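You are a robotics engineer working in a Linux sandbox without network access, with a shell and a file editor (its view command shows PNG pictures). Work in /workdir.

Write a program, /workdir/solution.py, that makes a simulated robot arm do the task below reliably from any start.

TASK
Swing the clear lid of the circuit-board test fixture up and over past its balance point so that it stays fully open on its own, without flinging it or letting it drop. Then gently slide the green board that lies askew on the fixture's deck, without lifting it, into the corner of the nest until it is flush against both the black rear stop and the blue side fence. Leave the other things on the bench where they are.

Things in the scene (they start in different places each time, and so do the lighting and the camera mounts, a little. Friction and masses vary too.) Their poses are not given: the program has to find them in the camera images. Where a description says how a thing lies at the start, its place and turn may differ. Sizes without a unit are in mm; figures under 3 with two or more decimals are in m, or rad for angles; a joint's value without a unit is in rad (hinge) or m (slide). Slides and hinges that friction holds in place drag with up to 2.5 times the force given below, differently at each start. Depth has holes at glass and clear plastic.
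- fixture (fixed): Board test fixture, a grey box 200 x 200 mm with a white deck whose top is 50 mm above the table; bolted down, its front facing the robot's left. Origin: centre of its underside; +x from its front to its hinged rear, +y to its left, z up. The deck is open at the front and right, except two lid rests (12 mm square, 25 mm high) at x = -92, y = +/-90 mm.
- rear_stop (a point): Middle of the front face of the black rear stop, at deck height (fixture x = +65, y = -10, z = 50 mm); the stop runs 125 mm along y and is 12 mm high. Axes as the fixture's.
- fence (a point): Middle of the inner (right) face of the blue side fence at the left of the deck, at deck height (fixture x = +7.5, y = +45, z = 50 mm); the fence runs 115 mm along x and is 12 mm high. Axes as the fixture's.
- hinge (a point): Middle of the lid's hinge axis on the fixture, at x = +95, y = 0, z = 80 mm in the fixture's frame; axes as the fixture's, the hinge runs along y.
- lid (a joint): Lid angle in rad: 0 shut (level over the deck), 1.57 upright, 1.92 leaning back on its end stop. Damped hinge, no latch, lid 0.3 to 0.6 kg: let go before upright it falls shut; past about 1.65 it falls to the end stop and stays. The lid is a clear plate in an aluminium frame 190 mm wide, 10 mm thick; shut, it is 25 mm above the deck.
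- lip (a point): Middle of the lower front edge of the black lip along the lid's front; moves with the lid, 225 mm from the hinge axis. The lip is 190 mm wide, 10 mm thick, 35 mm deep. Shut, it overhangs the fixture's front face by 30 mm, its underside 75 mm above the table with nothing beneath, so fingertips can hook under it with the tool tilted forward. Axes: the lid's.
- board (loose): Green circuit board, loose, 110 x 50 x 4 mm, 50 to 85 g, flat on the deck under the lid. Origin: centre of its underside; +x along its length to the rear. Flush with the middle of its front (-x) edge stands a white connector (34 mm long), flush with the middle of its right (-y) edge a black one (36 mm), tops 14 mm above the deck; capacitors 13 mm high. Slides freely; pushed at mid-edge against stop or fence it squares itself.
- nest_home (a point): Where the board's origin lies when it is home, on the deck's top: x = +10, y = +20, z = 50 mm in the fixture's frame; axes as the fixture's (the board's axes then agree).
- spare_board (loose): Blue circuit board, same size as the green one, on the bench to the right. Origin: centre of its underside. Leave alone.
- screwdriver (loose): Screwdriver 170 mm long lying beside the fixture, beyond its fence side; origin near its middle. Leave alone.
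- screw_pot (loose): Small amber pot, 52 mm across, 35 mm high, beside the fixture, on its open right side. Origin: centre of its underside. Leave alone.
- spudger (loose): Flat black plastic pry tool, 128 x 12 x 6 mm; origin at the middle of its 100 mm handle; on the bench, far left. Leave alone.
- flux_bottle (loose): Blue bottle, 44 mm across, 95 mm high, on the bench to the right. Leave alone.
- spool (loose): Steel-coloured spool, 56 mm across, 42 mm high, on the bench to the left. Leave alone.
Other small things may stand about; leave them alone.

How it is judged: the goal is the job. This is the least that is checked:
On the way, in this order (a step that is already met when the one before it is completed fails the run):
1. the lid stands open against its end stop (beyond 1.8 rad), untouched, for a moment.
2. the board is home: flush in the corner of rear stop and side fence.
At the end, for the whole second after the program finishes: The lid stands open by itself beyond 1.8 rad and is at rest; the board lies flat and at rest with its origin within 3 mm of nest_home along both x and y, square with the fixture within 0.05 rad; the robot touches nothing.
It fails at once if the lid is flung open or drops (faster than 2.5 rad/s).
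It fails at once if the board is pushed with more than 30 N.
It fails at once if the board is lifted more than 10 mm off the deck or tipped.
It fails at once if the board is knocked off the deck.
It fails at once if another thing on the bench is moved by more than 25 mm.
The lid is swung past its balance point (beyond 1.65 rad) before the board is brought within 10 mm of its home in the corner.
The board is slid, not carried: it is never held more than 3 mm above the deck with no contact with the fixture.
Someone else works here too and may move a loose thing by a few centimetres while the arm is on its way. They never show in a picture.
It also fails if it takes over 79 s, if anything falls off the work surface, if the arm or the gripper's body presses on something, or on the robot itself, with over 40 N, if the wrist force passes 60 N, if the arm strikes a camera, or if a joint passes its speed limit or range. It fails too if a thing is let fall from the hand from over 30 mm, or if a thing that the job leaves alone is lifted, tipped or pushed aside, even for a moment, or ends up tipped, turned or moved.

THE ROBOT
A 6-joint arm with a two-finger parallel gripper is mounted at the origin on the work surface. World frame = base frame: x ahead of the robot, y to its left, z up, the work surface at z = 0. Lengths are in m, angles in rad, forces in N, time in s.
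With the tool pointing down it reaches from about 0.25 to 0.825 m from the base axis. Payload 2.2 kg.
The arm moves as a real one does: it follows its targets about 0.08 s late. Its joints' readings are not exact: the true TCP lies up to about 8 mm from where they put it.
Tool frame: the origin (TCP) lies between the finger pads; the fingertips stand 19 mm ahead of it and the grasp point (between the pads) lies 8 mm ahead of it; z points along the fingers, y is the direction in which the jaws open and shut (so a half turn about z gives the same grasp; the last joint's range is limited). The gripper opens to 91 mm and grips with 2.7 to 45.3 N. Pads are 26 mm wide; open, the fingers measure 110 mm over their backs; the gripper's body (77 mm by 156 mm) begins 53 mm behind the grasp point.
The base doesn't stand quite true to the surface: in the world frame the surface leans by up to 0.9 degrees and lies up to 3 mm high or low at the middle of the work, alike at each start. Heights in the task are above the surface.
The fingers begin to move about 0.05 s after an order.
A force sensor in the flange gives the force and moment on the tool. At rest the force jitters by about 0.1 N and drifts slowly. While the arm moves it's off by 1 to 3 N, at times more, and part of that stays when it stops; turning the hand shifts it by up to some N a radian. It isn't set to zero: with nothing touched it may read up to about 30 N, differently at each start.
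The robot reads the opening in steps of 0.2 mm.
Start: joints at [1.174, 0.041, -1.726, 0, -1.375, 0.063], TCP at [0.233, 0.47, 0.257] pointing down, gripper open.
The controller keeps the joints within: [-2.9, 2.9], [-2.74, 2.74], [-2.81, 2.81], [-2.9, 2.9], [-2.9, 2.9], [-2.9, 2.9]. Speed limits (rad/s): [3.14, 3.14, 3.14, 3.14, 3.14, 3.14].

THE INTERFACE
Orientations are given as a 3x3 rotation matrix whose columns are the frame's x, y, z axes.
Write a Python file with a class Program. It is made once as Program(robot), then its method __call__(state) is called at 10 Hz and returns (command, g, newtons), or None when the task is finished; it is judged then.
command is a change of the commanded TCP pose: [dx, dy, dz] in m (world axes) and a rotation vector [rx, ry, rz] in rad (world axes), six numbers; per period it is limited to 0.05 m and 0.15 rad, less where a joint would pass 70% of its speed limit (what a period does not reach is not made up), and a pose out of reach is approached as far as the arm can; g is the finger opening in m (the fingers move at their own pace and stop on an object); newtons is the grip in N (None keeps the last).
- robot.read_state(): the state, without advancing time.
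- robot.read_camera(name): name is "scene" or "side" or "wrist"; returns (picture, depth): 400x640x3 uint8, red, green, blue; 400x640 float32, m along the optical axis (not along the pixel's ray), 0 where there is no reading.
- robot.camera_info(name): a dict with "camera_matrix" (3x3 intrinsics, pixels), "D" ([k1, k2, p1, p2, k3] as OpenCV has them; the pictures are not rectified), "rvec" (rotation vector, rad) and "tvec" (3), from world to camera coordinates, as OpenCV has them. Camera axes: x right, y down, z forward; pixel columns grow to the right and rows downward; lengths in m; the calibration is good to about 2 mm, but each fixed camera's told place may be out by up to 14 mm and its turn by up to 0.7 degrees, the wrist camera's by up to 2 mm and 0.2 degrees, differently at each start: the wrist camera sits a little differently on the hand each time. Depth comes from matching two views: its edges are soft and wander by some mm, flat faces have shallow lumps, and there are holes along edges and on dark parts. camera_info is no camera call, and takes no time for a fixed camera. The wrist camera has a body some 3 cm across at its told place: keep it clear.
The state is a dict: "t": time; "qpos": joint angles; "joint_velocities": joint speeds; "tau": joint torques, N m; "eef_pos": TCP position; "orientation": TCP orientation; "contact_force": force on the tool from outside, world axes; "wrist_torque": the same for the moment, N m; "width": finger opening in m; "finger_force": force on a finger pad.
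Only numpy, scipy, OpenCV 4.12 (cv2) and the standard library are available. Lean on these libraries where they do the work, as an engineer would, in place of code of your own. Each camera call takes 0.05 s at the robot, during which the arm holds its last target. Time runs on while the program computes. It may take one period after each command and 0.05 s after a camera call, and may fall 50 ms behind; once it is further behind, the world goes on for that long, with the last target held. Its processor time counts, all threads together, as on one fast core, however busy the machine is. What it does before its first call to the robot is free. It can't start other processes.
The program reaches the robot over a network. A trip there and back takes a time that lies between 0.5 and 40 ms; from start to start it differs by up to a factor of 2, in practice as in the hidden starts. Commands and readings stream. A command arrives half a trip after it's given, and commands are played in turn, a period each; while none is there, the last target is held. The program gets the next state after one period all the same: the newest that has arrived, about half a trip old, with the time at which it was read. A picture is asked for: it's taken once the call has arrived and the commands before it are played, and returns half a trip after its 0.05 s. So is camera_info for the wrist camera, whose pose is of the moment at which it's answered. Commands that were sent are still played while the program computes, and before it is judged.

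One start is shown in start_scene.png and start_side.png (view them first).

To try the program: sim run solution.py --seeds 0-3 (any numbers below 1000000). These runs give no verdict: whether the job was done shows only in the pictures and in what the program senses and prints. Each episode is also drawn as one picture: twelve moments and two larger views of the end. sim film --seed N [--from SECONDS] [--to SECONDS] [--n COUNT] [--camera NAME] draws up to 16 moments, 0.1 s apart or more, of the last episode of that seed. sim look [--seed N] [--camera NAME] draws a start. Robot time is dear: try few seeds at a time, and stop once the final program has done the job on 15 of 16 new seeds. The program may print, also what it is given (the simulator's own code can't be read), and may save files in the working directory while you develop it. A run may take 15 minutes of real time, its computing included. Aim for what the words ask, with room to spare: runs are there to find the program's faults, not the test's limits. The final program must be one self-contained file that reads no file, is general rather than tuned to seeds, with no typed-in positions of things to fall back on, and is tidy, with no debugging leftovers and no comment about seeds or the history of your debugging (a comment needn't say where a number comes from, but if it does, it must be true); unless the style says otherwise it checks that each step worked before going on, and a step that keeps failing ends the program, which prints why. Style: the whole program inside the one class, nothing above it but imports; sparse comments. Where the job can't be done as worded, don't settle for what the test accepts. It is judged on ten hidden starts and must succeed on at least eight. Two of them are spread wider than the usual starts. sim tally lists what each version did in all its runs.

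View /workdir/start_scene.png

View /workdir/start_side.png

```bash
cd /workdir; ls -la; sim --help; sim run --help; sim look --help; sim film --help; nproc; python3 -c "import cv2,scipy,numpy;print(cv2.__version__,scipy.__version__,numpy.__version__)"; python3 -c "import matplotlib"
```

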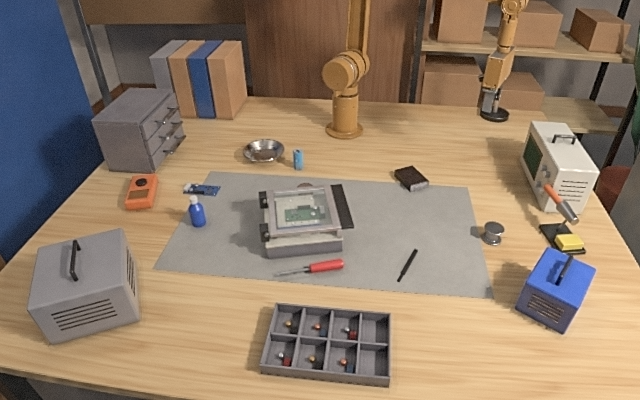

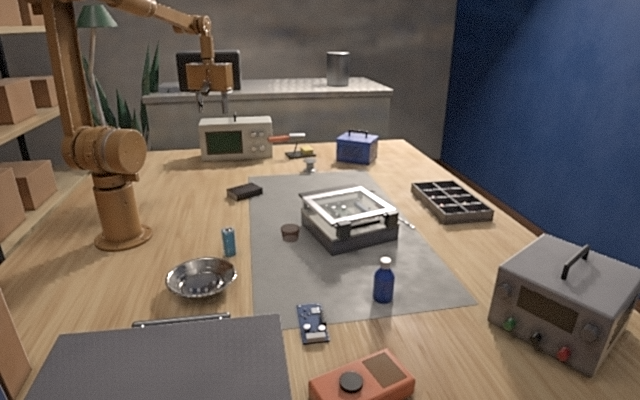

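```text
total 756
drwxr-xr-x  3 agent agent   4096 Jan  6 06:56 .
drwxr-xr-x 23 root  root    4096 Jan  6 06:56 ..
drwxr-xr-x  2 agent agent   4096 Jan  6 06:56 pics
-rw-r--r--  1 agent agent 375755 Jan  1  1970 start_scene.png
-rw-r--r--  1 agent agent 381323 Jan  1  1970 start_side.png
usage: sim [-h] {run,look,film,tally} ...

positional arguments:
  {run,look,film,tally}

options:
  -h, --help            show this help message and exit
usage: sim run [-h] [--seeds SEEDS] [--film] program

positional arguments:
  program

options:
  -h, --help     show this help message and exit
  --seeds SEEDS
  --film
usage: sim look [-h] [--seed SEED] [--camera CAMERA]

options:
  -h, --help       show this help message and exit
  --seed SEED
  --camera CAMERA
usage: sim film [-h] [--seed SEED] [--from START] [--to STOP] [--n N]
                [--camera CAMERA]

options:
  -h, --help       show this help message and exit
  --seed SEED
  --from START
  --to STOP
  --n N
  --camera CAMERA
4
4.12.0 1.16.1 2.3.5
Traceback (most recent call last):
  File "<string>", line 1, in <module>
    import matplotlib
ModuleNotFoundError: No module named 'matplotlib'
```

```bash
cd /workdir; mkdir -p data; cat > probe.py <<'E'
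import numpy as np, pickle, time, os
class Program:
    def __init__(s, robot):
        s.r=robot
    def __call__(s, st):
        np.set_printoptions(precision=4,suppress=True)
        print(st)
        d={'st':st}
        for n in ('scene','side','wrist'):
            d[n]=(s.r.read_camera(n), s.r.camera_info(n)); print(n,d[n][1])
        k=len(os.listdir('/workdir/data'))
        pickle.dump(d,open(f'/workdir/data/p{k}.pkl','wb'))
        return None
E
sim run probe.py --seeds 0-2; ls data pics
```

```text
seed 0: ran (1.59 s)
  peaks (forces smoothed over 0.04 s; joint_speed as a share of its limit): {'wrist_N': 0.01, 'joint_speed': 0.0}
  printed:
    {'t': 0.0, 'qpos': array([ 1.1736,  0.0416, -1.7271,  0.0001, -1.3746,  0.0626]), 'joint_velocities': array([ 0.0013, -0.0009, -0.0028, -0.    , -0.0021, -0.0002]), 'tau': array([ -0.0805, -13.5032,  12.8522,  -0.462 ,   0.015 ,   0.0028]), 'eef_pos': array([0.2328, 0.4701, 0.2566]), 'orientation': array([[ 0.4438,  0.8961, -0.0008],
           [ 0.8961, -0.4438, -0.0015],
           [-0.0017, -0.    , -1.    ]]), 'contact_force': array([  3.8307,   7.2489, -12.1346]), 'wrist_torque': array([ 0.165 , -0.2185, -0.0778]), 'finger_force': 0.0, 'width': 0.091332}
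    scene {'camera_matrix': array([[425.3169,   0.    , 326.8419],
           [  0.    , 425.3169, 195.2079],
           [  0.    ,   0.    ,   1.    ]]), 'D': array([-0.0869,  0.    ,  0.    ,  0.    ,  0.    ]), 'rvec': array([ 1.5872,  1.7868, -0.8716]), 'tvec': array([ 0.0559, -0.2635,  1.6836])}
    side {'camera_matrix': array([[402.7398,   0.    , 324.089 ],
           [  0.    , 402.7398, 193.1187],
           [  0.    ,   0.    ,   1.    ]]), 'D': array([-0.0761,  0.    ,  0.    ,  0.    ,  0.    ]), 'rvec': array([ 1.9615, -0.1909,  0.1216]), 'tvec': array([-0.547 ,  0.1089,  1.0842])}
    wrist {'camera_matrix': array([[372.2958,   0.    , 318.137 ],
           [  0.    , 372.2958, 199.0076],
           [  0.    ,   0.    ,   1.    ]]), 'D': array([-0.067,  0.   ,  0.   ,  0.   ,  0.   ]), 'rvec': array([-2.7704,  0.6478,  0.0989]), 'tvec': array([-0.01  ,  0.4625,  0.5518])}
seed 1: ran (1.53 s)
  peaks (forces smoothed over 0.04 s; joint_speed as a share of its limit): {'wrist_N': 0.01, 'joint_speed': 0.0}
  printed:
    {'t': 0.0, 'qpos': array([ 1.1736,  0.0416, -1.7271,  0.0001, -1.3746,  0.0626]), 'joint_velocities': array([-0.0005,  0.0004, -0.0024,  0.001 ,  0.0029,  0.002 ]), 'tau': array([ -0.079 , -13.5121,  12.8556,  -0.461 ,   0.0225,   0.0064]), 'eef_pos': array([0.2328, 0.4701, 0.2566]), 'orientation': array([[ 0.4438,  0.8961, -0.0008],
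           [ 0.8961, -0.4438, -0.0015],
           [-0.0017, -0.    , -1.    ]]), 'contact_force': array([ 1.0481, -6.9916, -3.1313]), 'wrist_torque': array([-0.068 ,  0.034 , -0.0901]), 'finger_force': 0.0, 'width': 0.091332}
    scene {'camera_matrix': array([[425.3169,   0.    , 326.8419],
           [  0.    , 425.3169, 195.2079],
           [  0.    ,   0.    ,   1.    ]]), 'D': array([-0.0869,  0.    ,  0.    ,  0.    ,  0.    ]), 'rvec': array([ 1.5988,  1.7519, -0.8713]), 'tvec': array([ 0.0377, -0.2792,  1.6637])}
    side {'camera_matrix': array([[402.7398,   0.    , 324.089 ],
           [  0.    , 402.7398, 193.1187],
           [  0.    ,   0.    ,   1.    ]]), 'D': array([-0.0761,  0.    ,  0.    ,  0.    ,  0.    ]), 'rvec': array([ 1.9752, -0.2287,  0.1005]), 'tvec': array([-0.5431,  0.1273,  1.0785])}
    wrist {'camera_matrix': array([[372.2958,   0.    , 318.137 ],
           [  0.    , 372.2958, 199.0076],
           [  0.    ,   0.    ,   1.    ]]), 'D': array([-0.067,  0.   ,  0.   ,  0.   ,  0.   ]), 'rvec': array([-2.7704,  0.6478,  0.0989]), 'tvec': array([-0.01  ,  0.4625,  0.5518])}
seed 2: ran (1.52 s)
  peaks (forces smoothed over 0.04 s; joint_speed as a share of its limit): {'wrist_N': 0.01, 'joint_speed': 0.0}
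  printed:
    {'t': 0.0, 'qpos': array([ 1.1736,  0.0416, -1.7271,  0.0001, -1.3746,  0.0626]), 'joint_velocities': array([-0.0009, -0.0013,  0.0015,  0.002 ,  0.0016, -0.0022]), 'tau': array([ -0.0804, -13.5182,  12.8519,  -0.4622,   0.0156,  -0.0049]), 'eef_pos': array([0.2328, 0.4701, 0.2566]), 'orientation': array([[ 0.4438,  0.8961, -0.0008],
           [ 0.8961, -0.4438, -0.0015],
           [-0.0017, -0.    , -1.    ]]), 'contact_force': array([ -0.2874,  -2.5976, -10.4352]), 'wrist_torque': array([ 0.1061,  0.1343, -0.0355]), 'finger_force': 0.0, 'width': 0.091332}
    scene {'camera_matrix': array([[425.3169,   0.    , 326.8419],
           [  0.    , 425.3169, 195.2079],
           [  0.    ,   0.    ,   1.    ]]), 'D': array([-0.0869,  0.    ,  0.    ,  0.    ,  0.    ]), 'rvec': array([ 1.5981,  1.7863, -0.8995]), 'tvec': array([ 0.0721, -0.2866,  1.684 ])}
    side {'camera_matrix': array([[402.7398,   0.    , 324.089 ],
           [  0.    , 402.7398, 193.1187],
           [  0.    ,   0.    ,   1.    ]]), 'D': array([-0.0761,  0.    ,  0.    ,  0.    ,  0.    ]), 'rvec': array([ 1.9958, -0.1992,  0.1413]), 'tvec': array([-0.5613,  0.1122,  1.0734])}
    wrist {'camera_matrix': array([[372.2958,   0.    , 318.137 ],
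           [  0.    , 372.2958, 199.0076],
           [  0.    ,   0.    ,   1.    ]]), 'D': array([-0.067,  0.   ,  0.   ,  0.   ,  0.   ]), 'rvec': array([-2.7704,  0.6478,  0.0989]), 'tvec': array([-0.01  ,  0.4625,  0.5518])}
3 run
data:
p0.pkl
p1.pkl
p2.pkl

pics:
```

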